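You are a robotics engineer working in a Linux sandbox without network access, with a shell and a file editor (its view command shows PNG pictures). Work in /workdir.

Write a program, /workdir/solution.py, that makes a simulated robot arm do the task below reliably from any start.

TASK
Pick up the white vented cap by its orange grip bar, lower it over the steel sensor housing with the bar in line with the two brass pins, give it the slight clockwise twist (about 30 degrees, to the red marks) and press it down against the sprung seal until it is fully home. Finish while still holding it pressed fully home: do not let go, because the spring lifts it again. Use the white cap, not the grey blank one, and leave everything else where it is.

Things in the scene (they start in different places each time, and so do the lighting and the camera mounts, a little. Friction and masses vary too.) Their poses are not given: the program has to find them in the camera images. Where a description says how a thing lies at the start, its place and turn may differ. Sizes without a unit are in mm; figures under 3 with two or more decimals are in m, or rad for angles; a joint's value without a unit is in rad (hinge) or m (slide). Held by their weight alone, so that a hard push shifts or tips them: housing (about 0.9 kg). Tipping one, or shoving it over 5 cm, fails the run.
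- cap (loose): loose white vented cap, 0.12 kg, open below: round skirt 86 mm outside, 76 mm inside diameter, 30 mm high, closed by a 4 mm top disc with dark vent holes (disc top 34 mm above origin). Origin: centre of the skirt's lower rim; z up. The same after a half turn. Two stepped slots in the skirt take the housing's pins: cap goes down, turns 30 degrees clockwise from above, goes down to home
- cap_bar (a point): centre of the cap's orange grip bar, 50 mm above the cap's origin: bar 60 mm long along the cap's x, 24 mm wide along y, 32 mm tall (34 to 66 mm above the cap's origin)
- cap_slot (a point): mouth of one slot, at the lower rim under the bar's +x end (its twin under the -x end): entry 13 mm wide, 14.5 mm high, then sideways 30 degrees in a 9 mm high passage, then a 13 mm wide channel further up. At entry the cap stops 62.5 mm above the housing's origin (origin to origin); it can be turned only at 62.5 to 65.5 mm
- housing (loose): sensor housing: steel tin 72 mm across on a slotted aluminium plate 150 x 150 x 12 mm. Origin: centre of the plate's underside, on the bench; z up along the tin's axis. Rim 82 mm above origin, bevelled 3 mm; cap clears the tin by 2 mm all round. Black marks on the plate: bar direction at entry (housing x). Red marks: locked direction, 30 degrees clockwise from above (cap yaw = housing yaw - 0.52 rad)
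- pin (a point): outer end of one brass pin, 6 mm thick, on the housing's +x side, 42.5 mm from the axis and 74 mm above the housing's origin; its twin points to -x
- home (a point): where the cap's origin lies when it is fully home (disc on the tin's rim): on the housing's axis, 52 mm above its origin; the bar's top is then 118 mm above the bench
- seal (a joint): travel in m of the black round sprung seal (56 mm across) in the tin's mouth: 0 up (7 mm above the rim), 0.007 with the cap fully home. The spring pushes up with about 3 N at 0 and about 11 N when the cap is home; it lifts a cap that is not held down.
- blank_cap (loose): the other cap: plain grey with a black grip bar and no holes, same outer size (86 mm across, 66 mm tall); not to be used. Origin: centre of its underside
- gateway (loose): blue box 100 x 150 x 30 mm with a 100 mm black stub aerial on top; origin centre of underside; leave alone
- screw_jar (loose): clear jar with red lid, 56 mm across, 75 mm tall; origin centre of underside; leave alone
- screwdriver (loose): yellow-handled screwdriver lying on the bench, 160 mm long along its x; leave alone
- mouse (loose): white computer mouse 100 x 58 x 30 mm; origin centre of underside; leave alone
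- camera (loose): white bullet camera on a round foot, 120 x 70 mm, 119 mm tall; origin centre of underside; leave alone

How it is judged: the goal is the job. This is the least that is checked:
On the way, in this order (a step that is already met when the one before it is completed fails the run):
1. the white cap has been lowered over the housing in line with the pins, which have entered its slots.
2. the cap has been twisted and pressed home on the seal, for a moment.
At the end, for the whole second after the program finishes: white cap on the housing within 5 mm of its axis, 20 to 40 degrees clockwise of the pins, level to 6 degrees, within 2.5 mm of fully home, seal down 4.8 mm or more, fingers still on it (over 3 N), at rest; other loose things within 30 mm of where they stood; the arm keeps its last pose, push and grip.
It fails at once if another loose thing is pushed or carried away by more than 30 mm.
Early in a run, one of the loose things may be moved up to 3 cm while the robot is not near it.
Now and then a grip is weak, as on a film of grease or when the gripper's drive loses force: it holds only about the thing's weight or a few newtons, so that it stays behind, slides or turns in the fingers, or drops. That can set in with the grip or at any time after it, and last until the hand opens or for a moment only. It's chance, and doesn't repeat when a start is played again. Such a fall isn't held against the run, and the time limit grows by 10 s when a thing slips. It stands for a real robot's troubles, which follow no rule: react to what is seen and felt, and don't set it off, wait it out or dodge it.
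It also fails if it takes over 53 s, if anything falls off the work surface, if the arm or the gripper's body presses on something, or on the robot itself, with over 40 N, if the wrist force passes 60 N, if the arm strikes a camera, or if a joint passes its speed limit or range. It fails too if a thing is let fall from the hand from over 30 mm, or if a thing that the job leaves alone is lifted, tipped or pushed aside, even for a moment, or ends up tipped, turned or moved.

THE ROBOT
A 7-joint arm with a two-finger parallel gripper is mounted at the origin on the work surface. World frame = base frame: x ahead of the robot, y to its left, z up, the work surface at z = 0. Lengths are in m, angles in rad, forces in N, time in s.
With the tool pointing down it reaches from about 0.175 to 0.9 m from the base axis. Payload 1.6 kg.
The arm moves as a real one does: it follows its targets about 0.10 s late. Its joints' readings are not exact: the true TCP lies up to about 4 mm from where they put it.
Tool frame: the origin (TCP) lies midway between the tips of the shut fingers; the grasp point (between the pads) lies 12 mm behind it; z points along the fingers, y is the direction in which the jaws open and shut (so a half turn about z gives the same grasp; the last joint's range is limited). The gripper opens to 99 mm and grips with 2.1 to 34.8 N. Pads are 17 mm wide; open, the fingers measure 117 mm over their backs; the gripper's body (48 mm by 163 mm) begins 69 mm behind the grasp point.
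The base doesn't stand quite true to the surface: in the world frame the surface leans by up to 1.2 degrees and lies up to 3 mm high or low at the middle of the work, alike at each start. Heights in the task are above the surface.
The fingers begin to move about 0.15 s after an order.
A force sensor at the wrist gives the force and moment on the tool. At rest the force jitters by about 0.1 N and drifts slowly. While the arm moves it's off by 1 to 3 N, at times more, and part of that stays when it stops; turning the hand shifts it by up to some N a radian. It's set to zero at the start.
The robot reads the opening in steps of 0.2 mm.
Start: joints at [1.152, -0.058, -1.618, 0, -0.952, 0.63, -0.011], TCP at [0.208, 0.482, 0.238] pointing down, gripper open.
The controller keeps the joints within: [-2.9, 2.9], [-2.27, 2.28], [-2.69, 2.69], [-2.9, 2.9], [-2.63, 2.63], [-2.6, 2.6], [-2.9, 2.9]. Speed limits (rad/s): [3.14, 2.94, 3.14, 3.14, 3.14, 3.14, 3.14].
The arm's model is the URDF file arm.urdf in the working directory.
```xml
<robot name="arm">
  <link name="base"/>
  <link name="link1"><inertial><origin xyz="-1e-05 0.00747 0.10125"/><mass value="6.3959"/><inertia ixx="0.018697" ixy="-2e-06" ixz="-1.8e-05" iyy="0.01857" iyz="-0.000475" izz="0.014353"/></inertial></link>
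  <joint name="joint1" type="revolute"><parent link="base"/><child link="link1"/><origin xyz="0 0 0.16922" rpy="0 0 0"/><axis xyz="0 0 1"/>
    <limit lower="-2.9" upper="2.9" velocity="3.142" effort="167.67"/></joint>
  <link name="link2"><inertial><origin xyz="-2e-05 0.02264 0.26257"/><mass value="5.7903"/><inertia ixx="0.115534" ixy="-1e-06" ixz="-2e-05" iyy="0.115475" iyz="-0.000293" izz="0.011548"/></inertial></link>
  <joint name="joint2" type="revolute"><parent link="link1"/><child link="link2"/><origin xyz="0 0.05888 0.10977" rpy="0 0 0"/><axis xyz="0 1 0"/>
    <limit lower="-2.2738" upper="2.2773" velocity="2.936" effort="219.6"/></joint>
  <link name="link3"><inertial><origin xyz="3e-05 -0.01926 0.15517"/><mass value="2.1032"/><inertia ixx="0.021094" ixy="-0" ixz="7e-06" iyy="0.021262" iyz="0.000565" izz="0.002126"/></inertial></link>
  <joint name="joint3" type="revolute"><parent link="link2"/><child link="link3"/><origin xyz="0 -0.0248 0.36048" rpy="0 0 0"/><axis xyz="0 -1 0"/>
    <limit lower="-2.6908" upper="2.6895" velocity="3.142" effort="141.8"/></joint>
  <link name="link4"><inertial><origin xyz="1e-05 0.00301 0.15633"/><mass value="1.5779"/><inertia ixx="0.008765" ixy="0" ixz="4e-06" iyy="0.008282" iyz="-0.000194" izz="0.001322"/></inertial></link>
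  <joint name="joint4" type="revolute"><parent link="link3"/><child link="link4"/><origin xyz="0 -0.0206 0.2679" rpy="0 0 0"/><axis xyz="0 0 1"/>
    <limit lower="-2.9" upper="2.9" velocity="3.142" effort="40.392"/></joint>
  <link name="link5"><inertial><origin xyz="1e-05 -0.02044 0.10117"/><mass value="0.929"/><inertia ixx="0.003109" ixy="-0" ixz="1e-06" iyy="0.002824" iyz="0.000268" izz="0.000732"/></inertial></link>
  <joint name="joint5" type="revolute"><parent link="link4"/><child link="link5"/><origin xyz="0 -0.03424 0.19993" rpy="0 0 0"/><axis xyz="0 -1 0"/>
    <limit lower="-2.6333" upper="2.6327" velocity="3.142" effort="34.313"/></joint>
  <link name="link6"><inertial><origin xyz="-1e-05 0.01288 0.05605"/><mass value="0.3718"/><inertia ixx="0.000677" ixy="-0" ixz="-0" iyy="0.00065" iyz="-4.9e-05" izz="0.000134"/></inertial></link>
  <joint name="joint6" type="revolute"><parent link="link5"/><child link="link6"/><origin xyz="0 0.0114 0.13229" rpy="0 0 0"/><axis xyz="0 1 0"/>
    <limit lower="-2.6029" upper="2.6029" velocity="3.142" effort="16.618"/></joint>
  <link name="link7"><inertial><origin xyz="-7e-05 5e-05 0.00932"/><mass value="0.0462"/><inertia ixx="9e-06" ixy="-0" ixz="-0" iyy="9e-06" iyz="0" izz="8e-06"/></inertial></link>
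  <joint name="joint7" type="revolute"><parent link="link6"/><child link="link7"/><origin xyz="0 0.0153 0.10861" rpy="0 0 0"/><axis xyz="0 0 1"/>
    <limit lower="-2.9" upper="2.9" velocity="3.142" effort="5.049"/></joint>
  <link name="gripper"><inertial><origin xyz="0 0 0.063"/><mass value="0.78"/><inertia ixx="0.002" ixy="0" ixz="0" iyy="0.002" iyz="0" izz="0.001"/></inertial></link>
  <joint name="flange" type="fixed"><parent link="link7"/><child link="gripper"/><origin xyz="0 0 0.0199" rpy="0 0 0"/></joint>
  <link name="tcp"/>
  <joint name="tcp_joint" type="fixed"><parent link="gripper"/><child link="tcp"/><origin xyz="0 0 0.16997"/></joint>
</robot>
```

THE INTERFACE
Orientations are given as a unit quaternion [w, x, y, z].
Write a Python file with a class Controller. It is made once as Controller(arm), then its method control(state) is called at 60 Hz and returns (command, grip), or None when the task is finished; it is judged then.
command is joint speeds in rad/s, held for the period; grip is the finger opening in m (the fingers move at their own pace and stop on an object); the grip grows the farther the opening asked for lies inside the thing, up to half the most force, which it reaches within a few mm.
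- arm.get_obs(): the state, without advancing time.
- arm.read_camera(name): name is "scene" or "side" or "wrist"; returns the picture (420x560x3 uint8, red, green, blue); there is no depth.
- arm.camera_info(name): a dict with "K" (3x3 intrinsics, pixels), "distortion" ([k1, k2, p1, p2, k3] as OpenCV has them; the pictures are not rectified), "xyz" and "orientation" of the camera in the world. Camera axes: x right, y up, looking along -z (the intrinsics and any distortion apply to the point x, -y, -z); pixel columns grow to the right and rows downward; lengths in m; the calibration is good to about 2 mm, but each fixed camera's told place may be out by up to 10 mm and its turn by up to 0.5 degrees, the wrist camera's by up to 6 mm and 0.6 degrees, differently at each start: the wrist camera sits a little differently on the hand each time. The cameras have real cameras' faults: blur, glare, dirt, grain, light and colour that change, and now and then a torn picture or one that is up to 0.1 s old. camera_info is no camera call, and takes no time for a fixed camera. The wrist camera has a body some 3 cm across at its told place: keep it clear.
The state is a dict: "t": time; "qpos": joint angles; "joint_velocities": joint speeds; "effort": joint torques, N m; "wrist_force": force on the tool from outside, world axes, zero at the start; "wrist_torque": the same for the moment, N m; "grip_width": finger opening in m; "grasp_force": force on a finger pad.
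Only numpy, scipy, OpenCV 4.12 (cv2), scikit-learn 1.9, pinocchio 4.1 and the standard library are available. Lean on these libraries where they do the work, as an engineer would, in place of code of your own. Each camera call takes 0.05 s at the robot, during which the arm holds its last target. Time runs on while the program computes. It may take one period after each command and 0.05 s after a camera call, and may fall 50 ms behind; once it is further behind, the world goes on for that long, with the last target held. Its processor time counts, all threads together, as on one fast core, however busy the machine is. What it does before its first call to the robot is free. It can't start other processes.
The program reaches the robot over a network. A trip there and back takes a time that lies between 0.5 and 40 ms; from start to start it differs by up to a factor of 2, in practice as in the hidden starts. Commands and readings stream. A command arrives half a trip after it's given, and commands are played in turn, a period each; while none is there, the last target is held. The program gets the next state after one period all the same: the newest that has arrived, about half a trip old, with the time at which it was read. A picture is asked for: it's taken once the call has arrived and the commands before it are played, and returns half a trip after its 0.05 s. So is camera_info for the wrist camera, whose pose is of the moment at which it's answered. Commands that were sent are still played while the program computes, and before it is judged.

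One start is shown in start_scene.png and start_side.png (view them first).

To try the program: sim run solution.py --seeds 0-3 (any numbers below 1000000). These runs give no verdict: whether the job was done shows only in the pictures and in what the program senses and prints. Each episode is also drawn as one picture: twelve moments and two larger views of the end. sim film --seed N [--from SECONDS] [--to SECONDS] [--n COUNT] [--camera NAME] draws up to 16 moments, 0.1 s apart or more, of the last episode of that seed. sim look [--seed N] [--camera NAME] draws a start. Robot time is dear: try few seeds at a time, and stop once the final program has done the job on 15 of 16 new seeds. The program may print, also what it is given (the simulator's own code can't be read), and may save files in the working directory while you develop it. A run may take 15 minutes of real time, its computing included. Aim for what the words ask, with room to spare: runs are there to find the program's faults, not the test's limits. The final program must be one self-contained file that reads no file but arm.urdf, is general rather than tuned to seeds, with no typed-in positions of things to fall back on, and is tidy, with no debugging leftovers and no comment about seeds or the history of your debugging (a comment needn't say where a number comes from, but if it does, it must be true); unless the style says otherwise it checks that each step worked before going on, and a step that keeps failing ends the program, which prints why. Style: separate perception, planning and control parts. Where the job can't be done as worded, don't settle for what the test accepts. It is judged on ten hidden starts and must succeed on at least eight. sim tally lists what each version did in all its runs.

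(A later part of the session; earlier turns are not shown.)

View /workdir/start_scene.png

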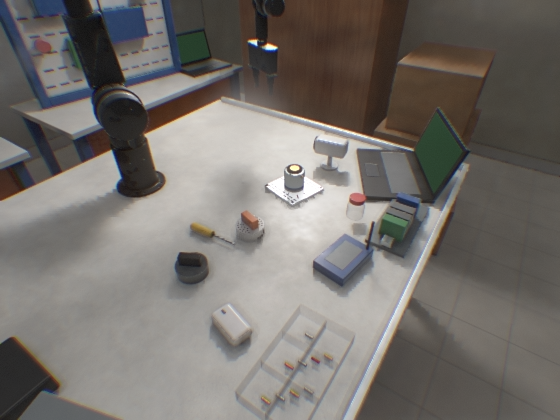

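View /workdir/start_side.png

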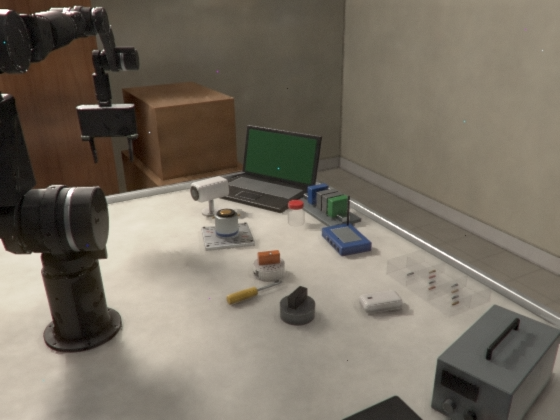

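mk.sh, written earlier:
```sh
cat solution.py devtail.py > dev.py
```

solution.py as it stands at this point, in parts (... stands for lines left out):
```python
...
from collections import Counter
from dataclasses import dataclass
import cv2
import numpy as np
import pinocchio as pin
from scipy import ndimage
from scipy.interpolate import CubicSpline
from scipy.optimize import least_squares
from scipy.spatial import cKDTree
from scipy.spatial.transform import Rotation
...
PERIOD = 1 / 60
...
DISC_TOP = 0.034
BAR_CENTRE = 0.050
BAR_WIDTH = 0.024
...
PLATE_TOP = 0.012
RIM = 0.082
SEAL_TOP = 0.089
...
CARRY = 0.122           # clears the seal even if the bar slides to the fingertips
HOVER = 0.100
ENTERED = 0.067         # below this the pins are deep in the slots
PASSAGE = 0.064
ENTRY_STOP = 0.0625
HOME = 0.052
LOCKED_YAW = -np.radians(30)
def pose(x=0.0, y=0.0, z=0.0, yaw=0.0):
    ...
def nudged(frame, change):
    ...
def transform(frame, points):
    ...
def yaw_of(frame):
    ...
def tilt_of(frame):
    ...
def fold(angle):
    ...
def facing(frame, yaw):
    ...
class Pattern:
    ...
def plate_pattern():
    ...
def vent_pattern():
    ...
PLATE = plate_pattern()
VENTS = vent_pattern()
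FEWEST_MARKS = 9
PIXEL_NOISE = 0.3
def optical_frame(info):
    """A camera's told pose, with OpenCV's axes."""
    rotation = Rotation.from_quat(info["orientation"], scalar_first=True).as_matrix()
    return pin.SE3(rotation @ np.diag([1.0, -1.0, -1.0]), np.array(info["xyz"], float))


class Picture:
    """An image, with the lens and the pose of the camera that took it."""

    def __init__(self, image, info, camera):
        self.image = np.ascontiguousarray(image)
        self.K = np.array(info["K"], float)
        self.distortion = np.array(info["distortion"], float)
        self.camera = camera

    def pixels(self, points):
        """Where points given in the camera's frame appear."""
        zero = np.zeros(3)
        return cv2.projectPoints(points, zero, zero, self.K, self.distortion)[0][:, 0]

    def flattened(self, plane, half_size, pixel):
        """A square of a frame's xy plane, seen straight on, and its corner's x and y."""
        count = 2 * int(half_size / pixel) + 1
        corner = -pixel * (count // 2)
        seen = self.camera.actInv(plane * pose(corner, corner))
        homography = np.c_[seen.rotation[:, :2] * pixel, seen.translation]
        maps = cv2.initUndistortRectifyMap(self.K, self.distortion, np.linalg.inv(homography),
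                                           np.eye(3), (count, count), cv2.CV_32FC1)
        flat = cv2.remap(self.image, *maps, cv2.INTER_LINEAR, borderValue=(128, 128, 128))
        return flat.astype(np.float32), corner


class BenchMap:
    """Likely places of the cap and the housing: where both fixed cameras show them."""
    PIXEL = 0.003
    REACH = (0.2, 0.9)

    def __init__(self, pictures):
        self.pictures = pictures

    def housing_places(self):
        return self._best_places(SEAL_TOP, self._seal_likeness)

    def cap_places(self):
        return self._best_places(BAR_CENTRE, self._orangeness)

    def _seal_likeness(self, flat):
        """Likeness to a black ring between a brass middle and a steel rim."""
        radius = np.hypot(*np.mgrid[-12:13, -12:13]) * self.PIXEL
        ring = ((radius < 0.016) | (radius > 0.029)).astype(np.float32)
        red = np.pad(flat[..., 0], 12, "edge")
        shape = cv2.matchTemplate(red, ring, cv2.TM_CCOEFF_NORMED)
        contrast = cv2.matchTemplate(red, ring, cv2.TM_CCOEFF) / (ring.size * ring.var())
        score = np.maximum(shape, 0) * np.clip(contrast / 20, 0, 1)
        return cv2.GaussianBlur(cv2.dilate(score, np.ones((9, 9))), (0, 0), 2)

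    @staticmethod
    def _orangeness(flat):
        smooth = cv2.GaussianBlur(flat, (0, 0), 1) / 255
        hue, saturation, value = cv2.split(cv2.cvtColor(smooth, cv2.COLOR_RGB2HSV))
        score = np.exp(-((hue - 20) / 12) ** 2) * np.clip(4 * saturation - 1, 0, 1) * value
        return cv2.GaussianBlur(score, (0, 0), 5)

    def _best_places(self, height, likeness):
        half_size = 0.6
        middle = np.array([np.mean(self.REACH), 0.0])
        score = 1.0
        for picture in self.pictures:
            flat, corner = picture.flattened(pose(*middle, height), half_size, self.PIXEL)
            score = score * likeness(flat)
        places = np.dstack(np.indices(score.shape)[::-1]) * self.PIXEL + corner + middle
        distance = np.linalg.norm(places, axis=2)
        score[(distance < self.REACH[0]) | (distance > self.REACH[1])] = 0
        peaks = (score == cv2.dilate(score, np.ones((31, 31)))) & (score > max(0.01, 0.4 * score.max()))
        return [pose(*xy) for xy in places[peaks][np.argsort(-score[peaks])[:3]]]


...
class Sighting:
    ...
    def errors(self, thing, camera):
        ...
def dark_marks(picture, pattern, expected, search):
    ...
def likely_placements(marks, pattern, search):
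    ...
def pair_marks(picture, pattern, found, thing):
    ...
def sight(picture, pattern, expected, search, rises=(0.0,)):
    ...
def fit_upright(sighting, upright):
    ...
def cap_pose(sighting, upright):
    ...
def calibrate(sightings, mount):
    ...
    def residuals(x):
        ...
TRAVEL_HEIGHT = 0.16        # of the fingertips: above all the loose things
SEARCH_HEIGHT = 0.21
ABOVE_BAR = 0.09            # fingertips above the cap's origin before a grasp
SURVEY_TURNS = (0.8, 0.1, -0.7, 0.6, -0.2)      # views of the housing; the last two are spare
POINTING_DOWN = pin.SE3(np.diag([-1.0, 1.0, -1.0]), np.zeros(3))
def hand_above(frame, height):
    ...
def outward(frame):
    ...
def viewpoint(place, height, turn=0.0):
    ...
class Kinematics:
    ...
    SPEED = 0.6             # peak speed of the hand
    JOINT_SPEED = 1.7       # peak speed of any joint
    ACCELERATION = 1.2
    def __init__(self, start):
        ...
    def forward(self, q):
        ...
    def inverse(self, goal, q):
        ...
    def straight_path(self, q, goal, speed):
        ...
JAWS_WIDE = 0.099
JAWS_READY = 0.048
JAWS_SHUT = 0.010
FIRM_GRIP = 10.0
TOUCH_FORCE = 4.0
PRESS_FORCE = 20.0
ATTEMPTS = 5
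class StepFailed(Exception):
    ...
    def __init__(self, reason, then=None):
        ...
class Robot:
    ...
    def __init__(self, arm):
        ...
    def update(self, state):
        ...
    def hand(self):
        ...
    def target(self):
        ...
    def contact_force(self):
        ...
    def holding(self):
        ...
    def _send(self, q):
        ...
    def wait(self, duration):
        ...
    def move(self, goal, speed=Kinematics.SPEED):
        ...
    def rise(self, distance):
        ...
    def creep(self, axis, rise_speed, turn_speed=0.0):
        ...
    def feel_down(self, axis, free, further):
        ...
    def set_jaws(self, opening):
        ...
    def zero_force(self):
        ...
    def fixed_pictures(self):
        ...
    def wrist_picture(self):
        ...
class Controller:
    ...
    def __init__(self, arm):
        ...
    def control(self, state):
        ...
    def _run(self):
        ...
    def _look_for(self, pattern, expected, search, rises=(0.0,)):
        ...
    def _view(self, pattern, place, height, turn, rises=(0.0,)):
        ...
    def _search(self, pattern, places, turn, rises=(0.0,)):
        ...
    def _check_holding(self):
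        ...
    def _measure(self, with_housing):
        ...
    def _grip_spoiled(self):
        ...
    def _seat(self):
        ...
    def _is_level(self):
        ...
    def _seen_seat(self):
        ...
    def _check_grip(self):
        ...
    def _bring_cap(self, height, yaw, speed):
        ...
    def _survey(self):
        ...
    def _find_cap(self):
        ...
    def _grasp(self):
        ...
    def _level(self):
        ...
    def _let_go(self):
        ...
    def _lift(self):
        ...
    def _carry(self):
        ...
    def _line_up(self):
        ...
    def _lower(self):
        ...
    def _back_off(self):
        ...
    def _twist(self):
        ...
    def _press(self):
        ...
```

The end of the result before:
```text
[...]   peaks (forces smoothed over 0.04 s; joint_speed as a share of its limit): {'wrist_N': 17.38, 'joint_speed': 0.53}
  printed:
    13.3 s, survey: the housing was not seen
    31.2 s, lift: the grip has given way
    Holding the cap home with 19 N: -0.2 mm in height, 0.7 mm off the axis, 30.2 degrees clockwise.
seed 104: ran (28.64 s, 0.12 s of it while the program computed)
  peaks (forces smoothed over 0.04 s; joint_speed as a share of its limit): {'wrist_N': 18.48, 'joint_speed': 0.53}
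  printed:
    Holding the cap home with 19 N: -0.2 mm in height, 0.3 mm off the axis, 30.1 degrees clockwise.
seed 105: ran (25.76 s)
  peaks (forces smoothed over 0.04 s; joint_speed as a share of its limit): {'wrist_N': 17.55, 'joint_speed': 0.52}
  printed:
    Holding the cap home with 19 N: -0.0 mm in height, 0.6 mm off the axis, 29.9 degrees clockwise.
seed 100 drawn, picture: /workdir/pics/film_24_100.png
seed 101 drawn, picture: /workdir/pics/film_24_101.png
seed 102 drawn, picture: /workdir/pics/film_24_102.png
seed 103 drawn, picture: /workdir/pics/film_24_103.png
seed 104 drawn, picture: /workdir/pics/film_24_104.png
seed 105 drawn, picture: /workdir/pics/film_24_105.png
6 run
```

```bash
cd /workdir; sim run dev.py --seeds 103
```

View /workdir/pics/film_24_103.png

```text
seed 103: ran (46.38 s, 0.07 s of it while the program computed)
  peaks (forces smoothed over 0.04 s; joint_speed as a share of its limit): {'wrist_N': 17.73, 'joint_speed': 0.53}
  printed:
    13.3 s, survey: the housing was not seen
      29.9 _grasp P- P- P- P- P- P- P- P- P- P- P- P- P- P- P- P- P25 P23 P23 cal[-1.8 -2.9 -1.9  0.2 -0.   0.1] H[585.2 285.4  -1.   -0.4   0.2  21.2] 0.23 v26 v24 v19 seat [-375.6 -467.4   -6.1   -0.1   -0.    -2.7] held [  0.2  -0.  -33.9   0.    0.   -0.1] F [-0.8  0.5 -0.8] g 17.3 23.9
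      30.9 _lift v19 seat [-375.6 -467.5    6.1   -0.1   -0.    -2.7] held [  0.3  -0.  -33.8   0.    0.   -0. ] F [-0.2  0.4 -1.3] g 17.3 23.9
      35.1 _carry v19 P16 seat [ -0.3  -0.3 122.3   0.   -0.1   0.1] held [  0.2  -0.1 -34.1   0.   -0.    0. ] F [-0.4  0.2 -1.5] g 17.3 23.9
      36.2 _line_up v19 P16 seat [ -0.    0.  100.1   0.   -0.    0. ] held [  0.2  -0.1 -34.1  -0.   -0.    0. ] F [-0.3  0.4 -1.4] g 17.3 23.9
      39.0 _lower v19 P16 seat [ 0.1 -0.2 63.1 -0.  -0.1 -0. ] held [  0.2  -0.1 -34.1   0.    0.   -0. ] F [-0.1  0.4  0.2] g 17.3 23.9
      41.2 _twist v19 P16 seat [  0.5  -0.3  64.2   0.   -0.  -30. ] held [  0.3  -0.1 -33.9   0.    0.   -0.1] F [ 0.  0. -0.] g 17.3 23.9
      45.0 _press v19 P16 seat [  0.6  -0.1  51.7   0.2  -0.2 -30.1] held [  0.2  -0.1 -33.7   0.    0.   -0.2] F [-2.6 -0.7 18.7] g 17.4 23.9
    Holding the cap home with 19 N: -0.3 mm in height, 0.6 mm off the axis, 30.1 degrees clockwise.
    d/r_71886.pkl
seed 103 drawn, picture: /workdir/pics/film_25_103.png
1 run
```

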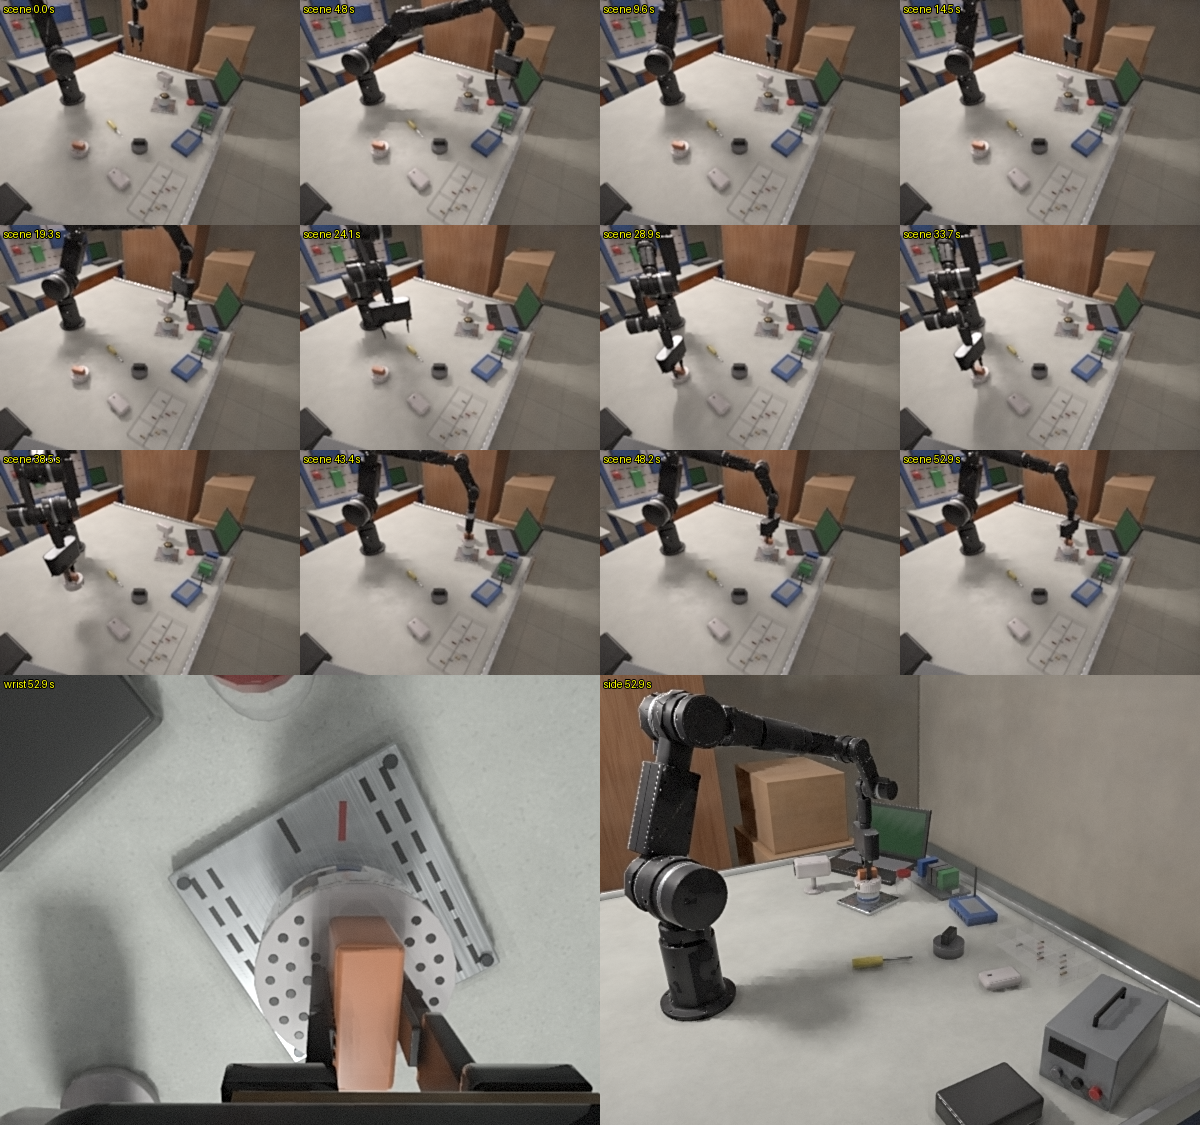

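```bash
cd /workdir; head -9 ed.py > ed4.py; cat >> ed4.py <<'E'
between("    def _seal_likeness(","    @staticmethod",'''    def _seal_likeness(self, flat):
        """Likeness to the seal: a brass middle with black all round it."""
        red, green, blue = cv2.split(cv2.GaussianBlur(flat, (0, 0), 1) + 5)
        yellow = (red + green) / 2
        brass = np.clip(5 * (np.minimum(red, green) - blue) / yellow, 0.2, 1)
        radius = np.hypot(*np.mgrid[-9:10, -9:10]) * self.PIXEL
        ring = (np.abs(radius - 0.0225) < self.PIXEL / 2).astype(np.uint8)
        around = (cv2.dilate(yellow, ring) + cv2.filter2D(yellow, -1, ring / ring.sum())) / 2
        score = brass * np.maximum(1 - around / yellow, 0)
        return cv2.GaussianBlur(cv2.dilate(score, np.ones((13, 13))), (0, 0), 2)

''')
open('solution.py','w').write(s)
E
python ed4.py; cat > t2.py <<'E'
from solution import *
import pickle,glob,time
np.set_printoptions(precision=3,suppress=True,linewidth=170)
I=[]
for f in sorted(glob.glob('d/r_*')):
    D,L=pickle.load(open(f,'rb'));P=[Picture(d['im'],d,pin.SE3(d['cam'])) for d in D if d['n']=='fixed']
    H=[d for d in D if d.get('plate')][-1]['exp'][:2,3];out=[]
    for pp,h,fn in((P[:2],SEAL_TOP,'_seal_likeness'),(P[-2:],BAR_CENTRE,'_orangeness')):
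        B=BenchMap(pp);S=[getattr(B,fn)(p.flattened(pose(.55,0,h),.6,.003)[0]) for p in pp];sc=S[0]*S[1]
        Y,X=np.indices(sc.shape)*.003-.6;r=np.hypot(X+.55,Y);sc[(r<.2)|(r>.9)]=0
        a=sc.argmax();far=np.hypot(X-X.flat[a],Y-Y.flat[a])>.06
        out.append(np.array([S[0].flat[a],S[1].flat[a],sc.max(),sc[far].max()]))
    print(f,*out,[((h.translation[:2]-H)*1e3).round() for h in BenchMap(P[:2]).housing_places()])
    I.append(np.vstack([p.flattened(pose(*H,SEAL_TOP),.07,.001)[0][...,::-1] for p in P[:2]]))
cv2.imwrite('m.png',np.hstack(I))
E
python t2.py
```

View /workdir/m.png

```text
d/r_67540.pkl [0.14  0.166 0.023 0.005] [0.375 0.347 0.13  0.009] [array([-22., -11.])]
d/r_68215.pkl [0.224 0.189 0.042 0.011] [0.262 0.667 0.175 0.004] [array([-0., -4.])]
d/r_71886.pkl [0.151 0.107 0.016 0.006] [0.195 0.196 0.038 0.005] [array([-15., -22.])]
d/r_76746.pkl [0.172 0.204 0.035 0.006] [0.386 0.343 0.132 0.002] [array([ 6., -4.])]
d/r_77304.pkl [0.393 0.156 0.061 0.004] [0.261 0.296 0.077 0.002] [array([14.,  2.])]
d/r_79378.pkl [0.496 0.144 0.071 0.004] [0.512 0.396 0.203 0.004] [array([-9., -1.])]
d/r_79919.pkl [0.2   0.208 0.042 0.004] [0.508 0.374 0.19  0.002] [array([  0., -11.])]
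d/r_82433.pkl [0.441 0.22  0.097 0.003] [0.308 0.596 0.183 0.003] [array([-2.,  3.])]
d/r_89874.pkl [0.187 0.365 0.068 0.01 ] [0.442 0.51  0.225 0.03 ] [array([ -9., -11.])]
d/r_92750.pkl [0.206 0.393 0.081 0.01 ] [0.511 0.438 0.223 0.027] [array([  6., -18.])]
d/r_96424.pkl [0.414 0.323 0.134 0.006] [0.313 0.292 0.091 0.004] [array([-15.,  17.])]
d/r_9972.pkl [0.244 0.228 0.055 0.012] [0.386 0.474 0.183 0.006] [array([ 10., -29.])]
[ WARN:0@2.202] global loadsave.cpp:1063 imwrite_ Unsupported depth image for selected encoder is fallbacked to CV_8U.
```

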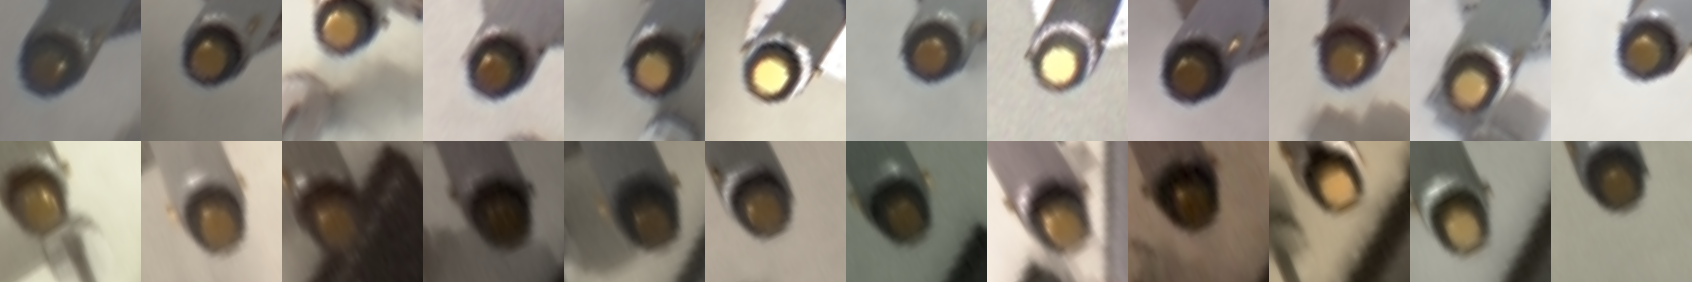

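```bash
cd /workdir; head -9 ed.py > ed5.py; cat >> ed5.py <<'E'
between("    def _seal_likeness(","    @staticmethod",'''    def _seal_likeness(self, flat):
        """Likeness to the seal: a brass middle, black all round it, then a lighter rim."""
        red, green, blue = cv2.split(cv2.GaussianBlur(flat, (0, 0), 0.8) + 5)
        yellow = (red + green) / 2
        brass = np.clip(5 * (np.minimum(red, green) - blue) / yellow, 0.2, 1)
        radius = np.hypot(*np.mgrid[-12:13, -12:13]) * self.PIXEL
        circle = (np.abs(radius - 0.0225) < self.PIXEL / 2).astype(np.uint8)
        around = 0.3 * cv2.dilate(yellow, circle) + 0.7 * cv2.filter2D(yellow, -1, circle / circle.sum())
        ring = ((radius < 0.016) | (radius > 0.029)).astype(np.float32)
        shape = cv2.matchTemplate(np.pad(red, 12, "edge"), ring, cv2.TM_CCOEFF_NORMED)
        return brass * np.maximum(1 - around / yellow, 0) * np.clip(2.5 * shape, 0.1, 1)

''')
rep("""        return cv2.GaussianBlur(score, (0, 0), 5)
""","""        return cv2.GaussianBlur(score, (0, 0), 4)
""")
rep("""            score = score * likeness(flat)
""","""            score = score * cv2.GaussianBlur(cv2.dilate(likeness(flat), leeway) + 0.01, (0, 0), 4)
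""")
rep("""        score = 1.0
""","""        leeway = np.ones((2 * round(self.LEEWAY / self.PIXEL) + 1,) * 2, np.uint8)
        score = 1.0
""")
rep("    REACH = (0.2, 0.9)\n","    REACH = (0.2, 0.9)\n    LEEWAY = 0.033          # how far a camera's mounting error may shift a thing\n")
rep("""        peaks = (score == cv2.dilate(score, np.ones((31, 31)))) & (score > max(0.01, 0.4 * score.max()))
        return [pose(*xy) for xy in places[peaks][np.argsort(-score[peaks])[:3]]]
""","""        patches, count = ndimage.label(score > max(0.002, 0.3 * score.max()))
        ranked = 1 + np.argsort([-score[patches == label].max() for label in range(1, count + 1)])
        return [pose(*np.average(places[patches == label], axis=0, weights=score[patches == label] ** 4))
                for label in ranked[:3]]
""")
open('solution.py','w').write(s)
E
python ed5.py; sed -i 's/S=\[getattr(B,fn)(p.flattened(pose(.55,0,h),.6,.003)\[0\]) for/S=[cv2.GaussianBlur(cv2.dilate(getattr(B,fn)(p.flattened(pose(.55,0,h),.6,.003)[0]),np.ones((23,23)))+.01,(0,0),4) for/; s/>.06$/>.11/' t2.py
cat >> t2.py <<'E'
for f in sorted(glob.glob('d/r_*')):
    D,L=pickle.load(open(f,'rb'));P=[Picture(d['im'],d,pin.SE3(d['cam'])) for d in D if d['n']=='fixed']
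    C=[d for d in D if d.get('plate') is False][1]['exp'][:2,3]
    print([((h.translation[:2]-C)*1e3).round() for h in BenchMap(P[-2:]).cap_places()],end='')
E
python t2.py 2>/dev/null
```

```text
d/r_67540.pkl [0.192 0.22  0.042 0.004] [0.461 0.443 0.204 0.021] [array([-22.,  -9.])]
d/r_68215.pkl [0.296 0.265 0.078 0.003] [0.347 0.822 0.285 0.011] [array([-0., -5.])]
d/r_71886.pkl [0.305 0.251 0.076 0.004] [0.356 0.511 0.182 0.017] [array([-17., -22.])]
d/r_76746.pkl [0.236 0.279 0.066 0.004] [0.496 0.433 0.215 0.01 ] [array([ 5., -3.])]
d/r_77304.pkl [0.465 0.225 0.105 0.003] [0.348 0.374 0.13  0.006] [array([17.,  2.])]
d/r_79378.pkl [0.554 0.221 0.122 0.003] [0.607 0.473 0.287 0.008] [array([-10.,  -2.])]
d/r_79919.pkl [0.277 0.301 0.083 0.004] [0.666 0.457 0.304 0.005] [array([  1., -12.])]
d/r_82433.pkl [0.494 0.291 0.144 0.004] [0.394 0.716 0.282 0.01 ] [array([1., 1.])]
d/r_89874.pkl [0.249 0.452 0.112 0.003] [0.543 0.547 0.297 0.045] [array([ -9., -10.])]
d/r_92750.pkl [0.26  0.463 0.121 0.005] [0.599 0.531 0.318 0.061] [array([  4., -20.])]
d/r_96424.pkl [0.461 0.389 0.179 0.003] [0.395 0.331 0.131 0.008] [array([-14.,  15.])]
d/r_9972.pkl [0.323 0.334 0.108 0.007] [0.511 0.581 0.297 0.011] [array([ 10., -30.])]
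[array([-2., 10.])][array([-1., -3.])][array([ 7., -0.])][array([5., 7.])][array([ 5., 11.])][array([-5.,  6.])][array([ 2., -0.])][array([2., 3.])][array([-11.,   7.])][array([ 5., -2.])][array([-0.,  3.])][array([ 6., -9.])]
```

```bash
cd /workdir; sh mk.sh; sed -n '/^class BenchMap/,/^class Sighting/p' solution.py; sim run solution.py --seeds 200-207
```

```text
class BenchMap:
    """Likely places of the cap and the housing: where both fixed cameras show them."""
    PIXEL = 0.003
    REACH = (0.2, 0.9)
    LEEWAY = 0.033          # how far a camera's mounting error may shift a thing

    def __init__(self, pictures):
        self.pictures = pictures

    def housing_places(self):
        return self._best_places(SEAL_TOP, self._seal_likeness)

    def cap_places(self):
        return self._best_places(BAR_CENTRE, self._orangeness)

    def _seal_likeness(self, flat):
        """Likeness to the seal: a brass middle, black all round it, then a lighter rim."""
        red, green, blue = cv2.split(cv2.GaussianBlur(flat, (0, 0), 0.8) + 5)
        yellow = (red + green) / 2
        brass = np.clip(5 * (np.minimum(red, green) - blue) / yellow, 0.2, 1)
        radius = np.hypot(*np.mgrid[-12:13, -12:13]) * self.PIXEL
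        circle = (np.abs(radius - 0.0225) < self.PIXEL / 2).astype(np.uint8)
        around = 0.3 * cv2.dilate(yellow, circle) + 0.7 * cv2.filter2D(yellow, -1, circle / circle.sum())
        ring = ((radius < 0.016) | (radius > 0.029)).astype(np.float32)
        shape = cv2.matchTemplate(np.pad(red, 12, "edge"), ring, cv2.TM_CCOEFF_NORMED)
        return brass * np.maximum(1 - around / yellow, 0) * np.clip(2.5 * shape, 0.1, 1)

    @staticmethod
    def _orangeness(flat):
        smooth = cv2.GaussianBlur(flat, (0, 0), 1) / 255
        hue, saturation, value = cv2.split(cv2.cvtColor(smooth, cv2.COLOR_RGB2HSV))
        score = np.exp(-((hue - 20) / 12) ** 2) * np.clip(4 * saturation - 1, 0, 1) * value
        return cv2.GaussianBlur(score, (0, 0), 4)

    def _best_places(self, height, likeness):
        half_size = 0.6
        middle = np.array([np.mean(self.REACH), 0.0])
        leeway = np.ones((2 * round(self.LEEWAY / self.PIXEL) + 1,) * 2, np.uint8)
        score = 1.0
        for picture in self.pictures:
            flat, corner = picture.flattened(pose(*middle, height), half_size, self.PIXEL)
            score = score * cv2.GaussianBlur(cv2.dilate(likeness(flat), leeway) + 0.01, (0, 0), 4)
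        places = np.dstack(np.indices(score.shape)[::-1]) * self.PIXEL + corner + middle
        distance = np.linalg.norm(places, axis=2)
        score[(distance < self.REACH[0]) | (distance > self.REACH[1])] = 0
        patches, count = ndimage.label(score > max(0.002, 0.3 * score.max()))
        ranked = 1 + np.argsort([-score[patches == label].max() for label in range(1, count + 1)])
        return [pose(*np.average(places[patches == label], axis=0, weights=score[patches == label] ** 4))
                for label in ranked[:3]]


@dataclass
class Sighting:
seed 200: ran (26.22 s)
  peaks (forces smoothed over 0.04 s; joint_speed as a share of its limit): {'wrist_N': 18.08, 'joint_speed': 0.52}
  printed:
    Holding the cap home with 19 N: -0.2 mm in height, 0.3 mm off the axis, 30.1 degrees clockwise.
seed 201: ran (27.71 s, 0.07 s of it while the program computed)
  peaks (forces smoothed over 0.04 s; joint_speed as a share of its limit): {'wrist_N': 17.92, 'joint_speed': 0.52}
  printed:
    Holding the cap home with 19 N: -0.4 mm in height, 0.4 mm off the axis, 30.1 degrees clockwise.
seed 202: ran (25.12 s)
  peaks (forces smoothed over 0.04 s; joint_speed as a share of its limit): {'wrist_N': 18.0, 'joint_speed': 0.52}
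  printed:
    Holding the cap home with 19 N: -0.2 mm in height, 0.3 mm off the axis, 30.0 degrees clockwise.
seed 203: ran (25.98 s)
  peaks (forces smoothed over 0.04 s; joint_speed as a share of its limit): {'wrist_N': 18.53, 'joint_speed': 0.52}
  printed:
    Holding the cap home with 19 N: +0.1 mm in height, 0.4 mm off the axis, 30.0 degrees clockwise.
seed 204: ran (27.17 s, 0.07 s of it while the program computed)
  peaks (forces smoothed over 0.04 s; joint_speed as a share of its limit): {'wrist_N': 18.01, 'joint_speed': 0.52}
  printed:
    Holding the cap home with 19 N: -0.6 mm in height, 0.6 mm off the axis, 30.0 degrees clockwise.
seed 205: ran (27.59 s, 0.07 s of it while the program computed)
  peaks (forces smoothed over 0.04 s; joint_speed as a share of its limit): {'wrist_N': 17.18, 'joint_speed': 0.52}
  printed:
    Holding the cap home with 19 N: -0.2 mm in height, 0.4 mm off the axis, 30.1 degrees clockwise.
seed 206: ran (25.41 s, 0.06 s of it while the program computed)
  peaks (forces smoothed over 0.04 s; joint_speed as a share of its limit): {'wrist_N': 18.23, 'joint_speed': 0.52}
  printed:
    Holding the cap home with 19 N: -0.3 mm in height, 0.5 mm off the axis, 30.0 degrees clockwise.
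seed 207: ran (39.03 s, 0.05 s of it while the program computed)
  peaks (forces smoothed over 0.04 s; joint_speed as a share of its limit): {'wrist_N': 19.37, 'joint_speed': 0.52}
  printed:
    18.9 s, twist: the grip has given way
    24.9 s, level: the grip has given way
    Holding the cap home with 19 N: -0.3 mm in height, 0.5 mm off the axis, 30.2 degrees clockwise.
seed 200 drawn, picture: /workdir/pics/film_33_200.png
seed 201 drawn, picture: /workdir/pics/film_33_201.png
seed 202 drawn, picture: /workdir/pics/film_33_202.png
seed 203 drawn, picture: /workdir/pics/film_33_203.png
seed 204 drawn, picture: /workdir/pics/film_33_204.png
seed 205 drawn, picture: /workdir/pics/film_33_205.png
seed 206 drawn, picture: /workdir/pics/film_33_206.png
seed 207 drawn, picture: /workdir/pics/film_33_207.png
8 run
```

```bash
cd /workdir; sim run solution.py --seeds 208-215
```

View /workdir/pics/film_33_207.png

```text
seed 208: ran (29.28 s)
  peaks (forces smoothed over 0.04 s; joint_speed as a share of its limit): {'wrist_N': 17.47, 'joint_speed': 0.53}
  printed:
    Holding the cap home with 19 N: -0.2 mm in height, 0.6 mm off the axis, 29.9 degrees clockwise.
seed 209: ran (26.87 s)
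  peaks (forces smoothed over 0.04 s; joint_speed as a share of its limit): {'wrist_N': 17.66, 'joint_speed': 0.52}
  printed:
    Holding the cap home with 19 N: +0.1 mm in height, 0.4 mm off the axis, 30.0 degrees clockwise.
seed 210: ran (25.49 s)
  peaks (forces smoothed over 0.04 s; joint_speed as a share of its limit): {'wrist_N': 17.75, 'joint_speed': 0.52}
  printed:
    Holding the cap home with 19 N: -0.0 mm in height, 0.6 mm off the axis, 30.0 degrees clockwise.
seed 211: ran (26.42 s)
  peaks (forces smoothed over 0.04 s; joint_speed as a share of its limit): {'wrist_N': 17.84, 'joint_speed': 0.52}
  printed:
    Holding the cap home with 19 N: -0.1 mm in height, 0.5 mm off the axis, 30.0 degrees clockwise.
seed 212: ran (25.43 s)
  peaks (forces smoothed over 0.04 s; joint_speed as a share of its limit): {'wrist_N': 17.65, 'joint_speed': 0.52}
  printed:
    Holding the cap home with 19 N: -0.2 mm in height, 0.4 mm off the axis, 30.1 degrees clockwise.
seed 213: ran (30.02 s)
  peaks (forces smoothed over 0.04 s; joint_speed as a share of its limit): {'wrist_N': 18.28, 'joint_speed': 0.53}
  printed:
    Holding the cap home with 19 N: -0.3 mm in height, 0.6 mm off the axis, 30.0 degrees clockwise.
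seed 214: ran (26.07 s)
  peaks (forces smoothed over 0.04 s; joint_speed as a share of its limit): {'wrist_N': 18.91, 'joint_speed': 0.53}
  printed:
    Holding the cap home with 19 N: -0.1 mm in height, 0.3 mm off the axis, 29.9 degrees clockwise.
seed 215: ran (26.88 s)
  peaks (forces smoothed over 0.04 s; joint_speed as a share of its limit): {'wrist_N': 18.46, 'joint_speed': 0.52}
  printed:
    Holding the cap home with 19 N: -0.1 mm in height, 0.6 mm off the axis, 29.9 degrees clockwise.
seed 208 drawn, picture: /workdir/pics/film_41_208.png
seed 209 drawn, picture: /workdir/pics/film_41_209.png
seed 210 drawn, picture: /workdir/pics/film_41_210.png
seed 211 drawn, picture: /workdir/pics/film_41_211.png
seed 212 drawn, picture: /workdir/pics/film_41_212.png
seed 213 drawn, picture: /workdir/pics/film_41_213.png
seed 214 drawn, picture: /workdir/pics/film_41_214.png
seed 215 drawn, picture: /workdir/pics/film_41_215.png
8 run
```

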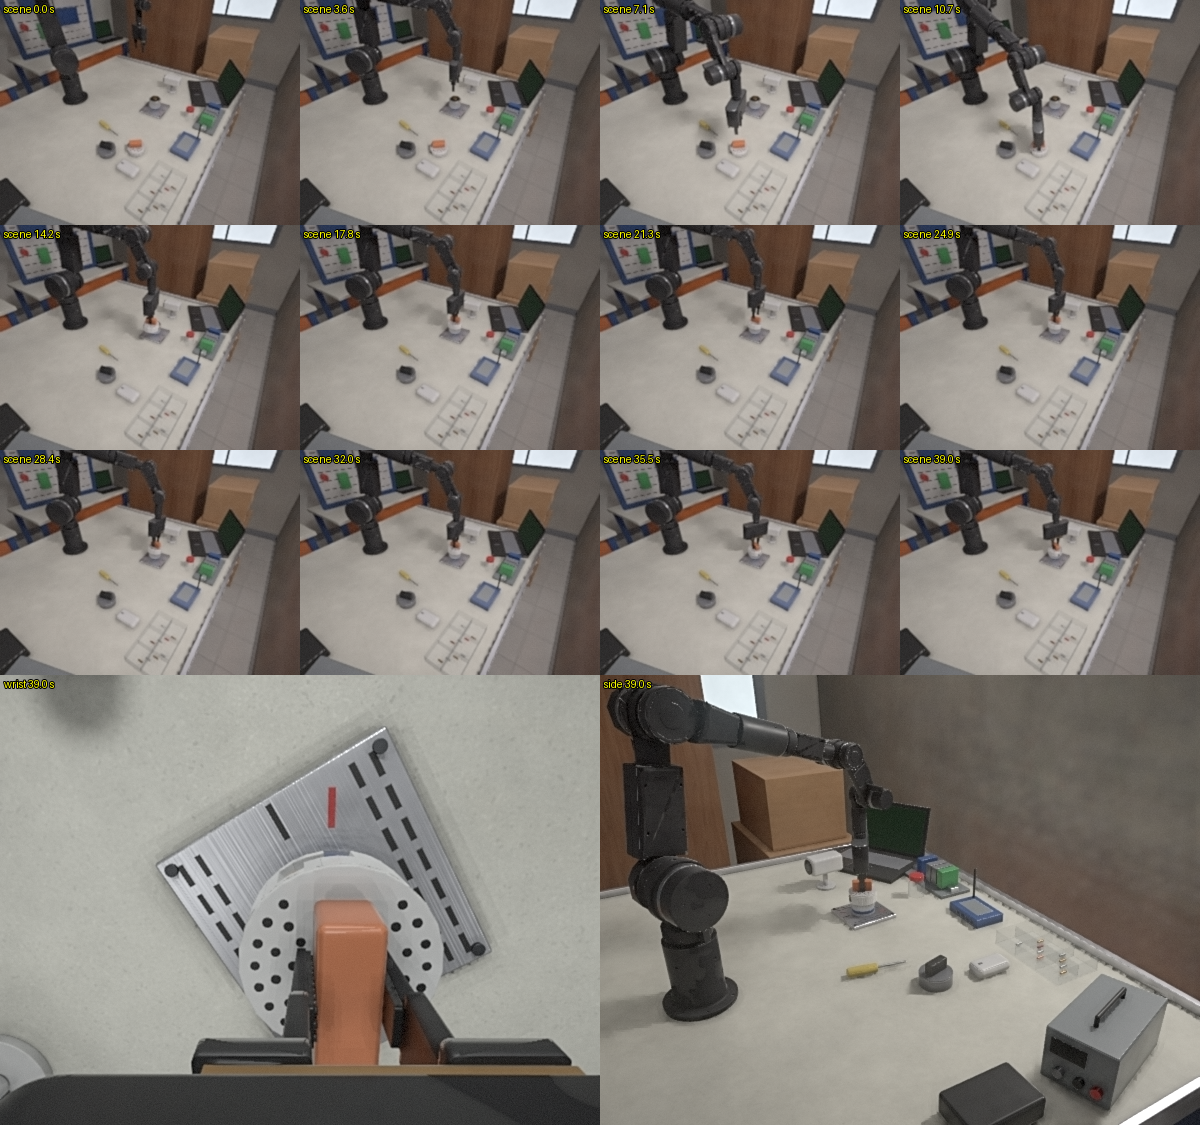

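```bash
cd /workdir; python -c "
import cv2,glob,numpy as np
T=[]
for f in sorted(glob.glob('pics/film_33_*')+glob.glob('pics/film_41_*')):
    i=cv2.imread(f);T.append(np.hstack([cv2.resize(np.vstack([i[60:225,50:270],i[510:675,950:1170]]),(200,300)),cv2.resize(i[700:1125,130:530],(282,300))]))
cv2.imwrite('pics/ends.png',np.vstack([np.hstack(T[k:k+4]) for k in range(0,16,4)]))"
mkdir -p scratch; mv d p0.py p1.py r.py r2.py t1.py t2.py tr.py ed*.py dev.py devtail.py fault.py inj.py mk.sh mont.py m*.png scratch/; rm -rf __pycache__; ls; grep -niE "seed|pickle|debug|open\(" solution.py; sim tally
```

View /workdir/pics/ends.png

```text
arm.urdf
pics
scratch
solution.py
start_scene.png
start_side.png
versions 1-1: 2 runs
version 2, p1.py: 3 runs, on seeds 3-5; peak wrist force 1 N, highest fall 0 mm, largest shift of a thing to be left alone 0 mm
version 3, dev.py: 1 runs, on seeds 3; peak wrist force 17 N, highest fall 0 mm, largest shift of a thing to be left alone 0 mm
version 4, dev.py: 6 runs, on seeds 4-9; peak wrist force 20 N, highest fall 2 mm, largest shift of a thing to be left alone 0 mm
version 5, fault.py: 1 runs, on seeds 10; peak wrist force 18 N, highest fall 86 mm, largest shift of a thing to be left alone 0 mm
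version 6, fault.py: 1 runs, on seeds 11; peak wrist force 10 N, highest fall 30 mm, largest shift of a thing to be left alone 0 mm
version 7, fault.py: 1 runs, on seeds 12; peak wrist force 19 N, highest fall 0 mm, largest shift of a thing to be left alone 0 mm
version 8, fault.py: 1 runs, on seeds 13; peak wrist force 19 N, highest fall 0 mm, largest shift of a thing to be left alone 0 mm
version 9, fault.py: 1 runs, on seeds 11; peak wrist force 19 N, highest fall 30 mm, largest shift of a thing to be left alone 0 mm
version 10, fault.py: 1 runs, on seeds 10; peak wrist force 18 N, highest fall 80 mm, largest shift of a thing to be left alone 0 mm
version 11, solution.py: 6 runs, on seeds 100-105; peak wrist force 19 N, highest fall 1 mm, largest shift of a thing to be left alone 0 mm
version 12, dev.py: 1 runs, on seeds 103; peak wrist force 18 N, highest fall 0 mm, largest shift of a thing to be left alone 0 mm
version 13, solution.py as it stands: 16 runs, on seeds 200-215; peak wrist force 19 N, highest fall 0 mm, largest shift of a thing to be left alone 0 mm
```

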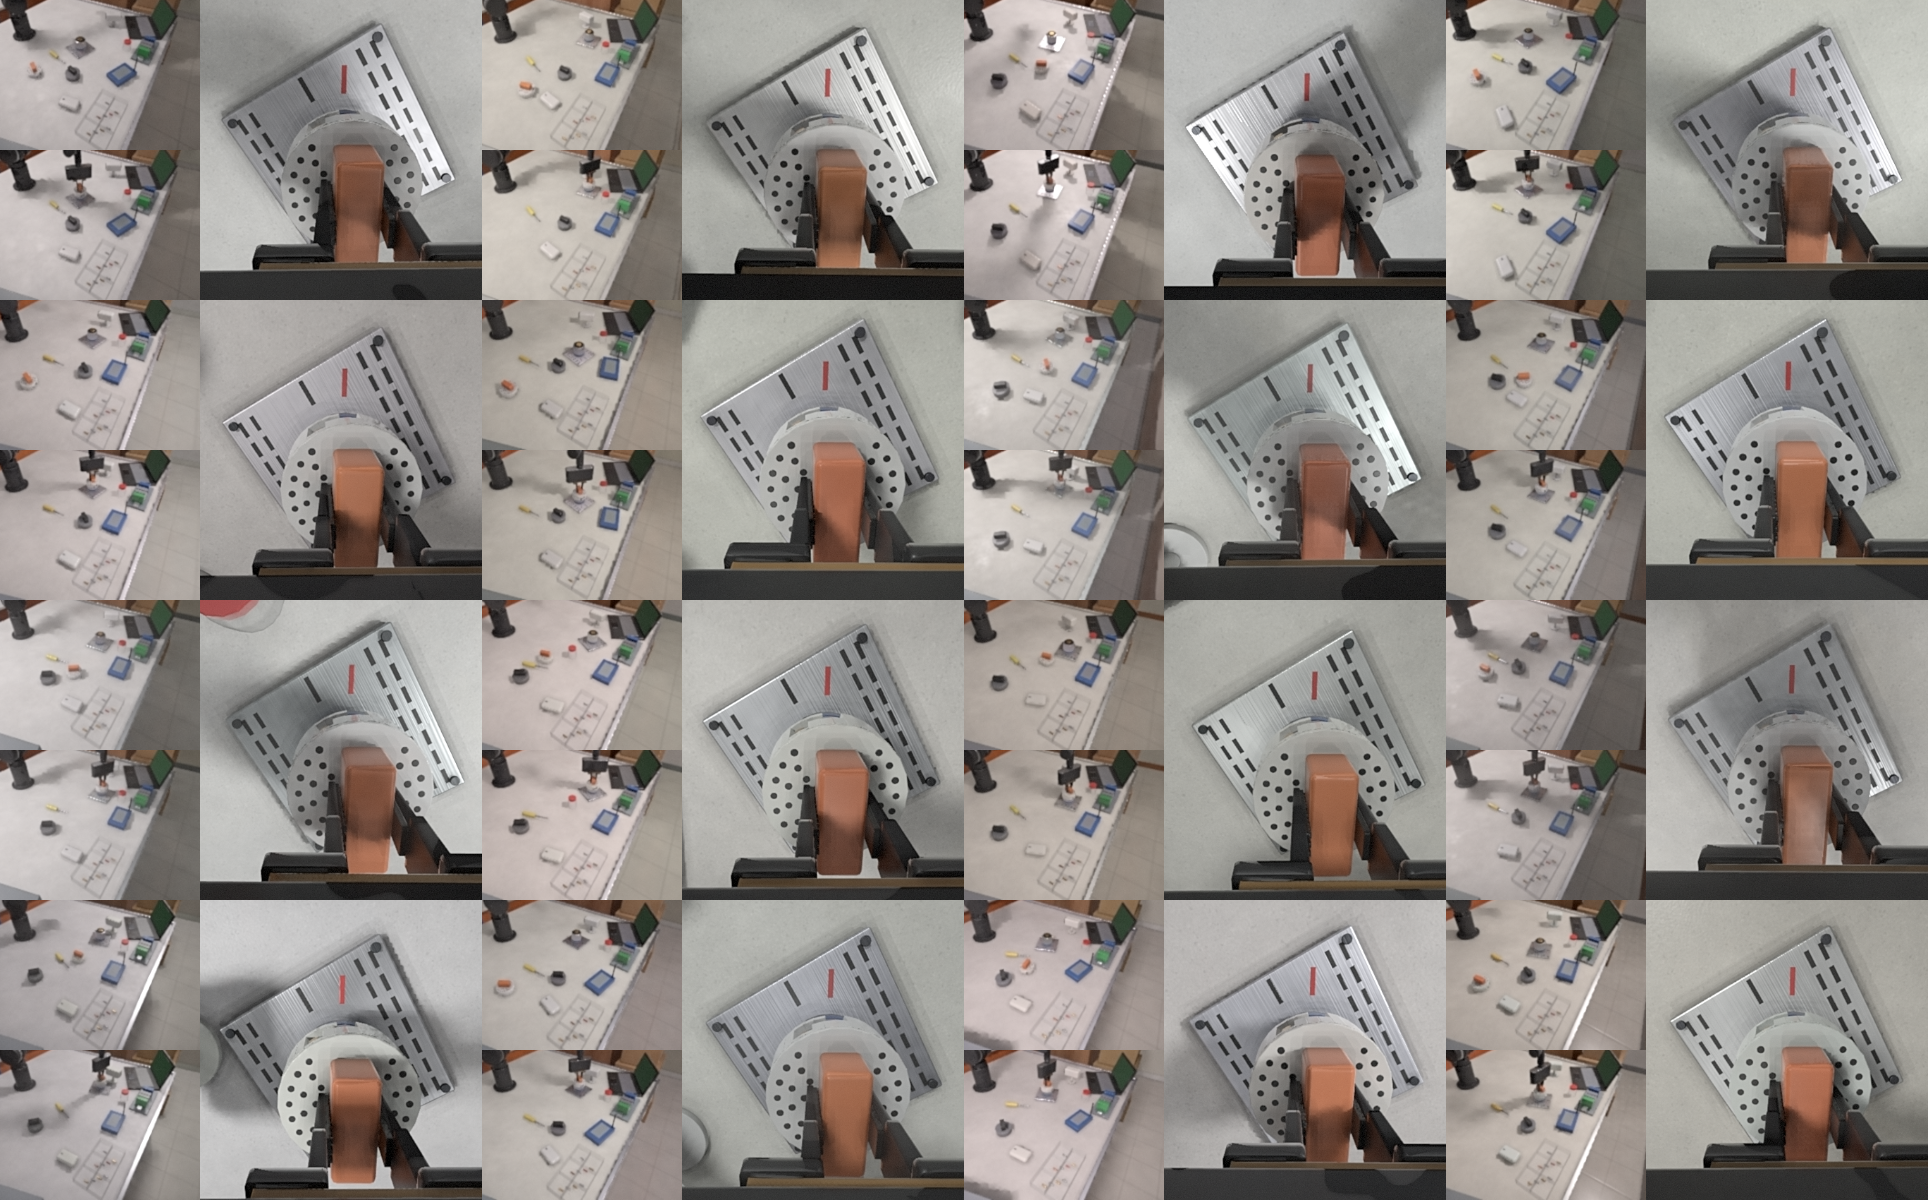

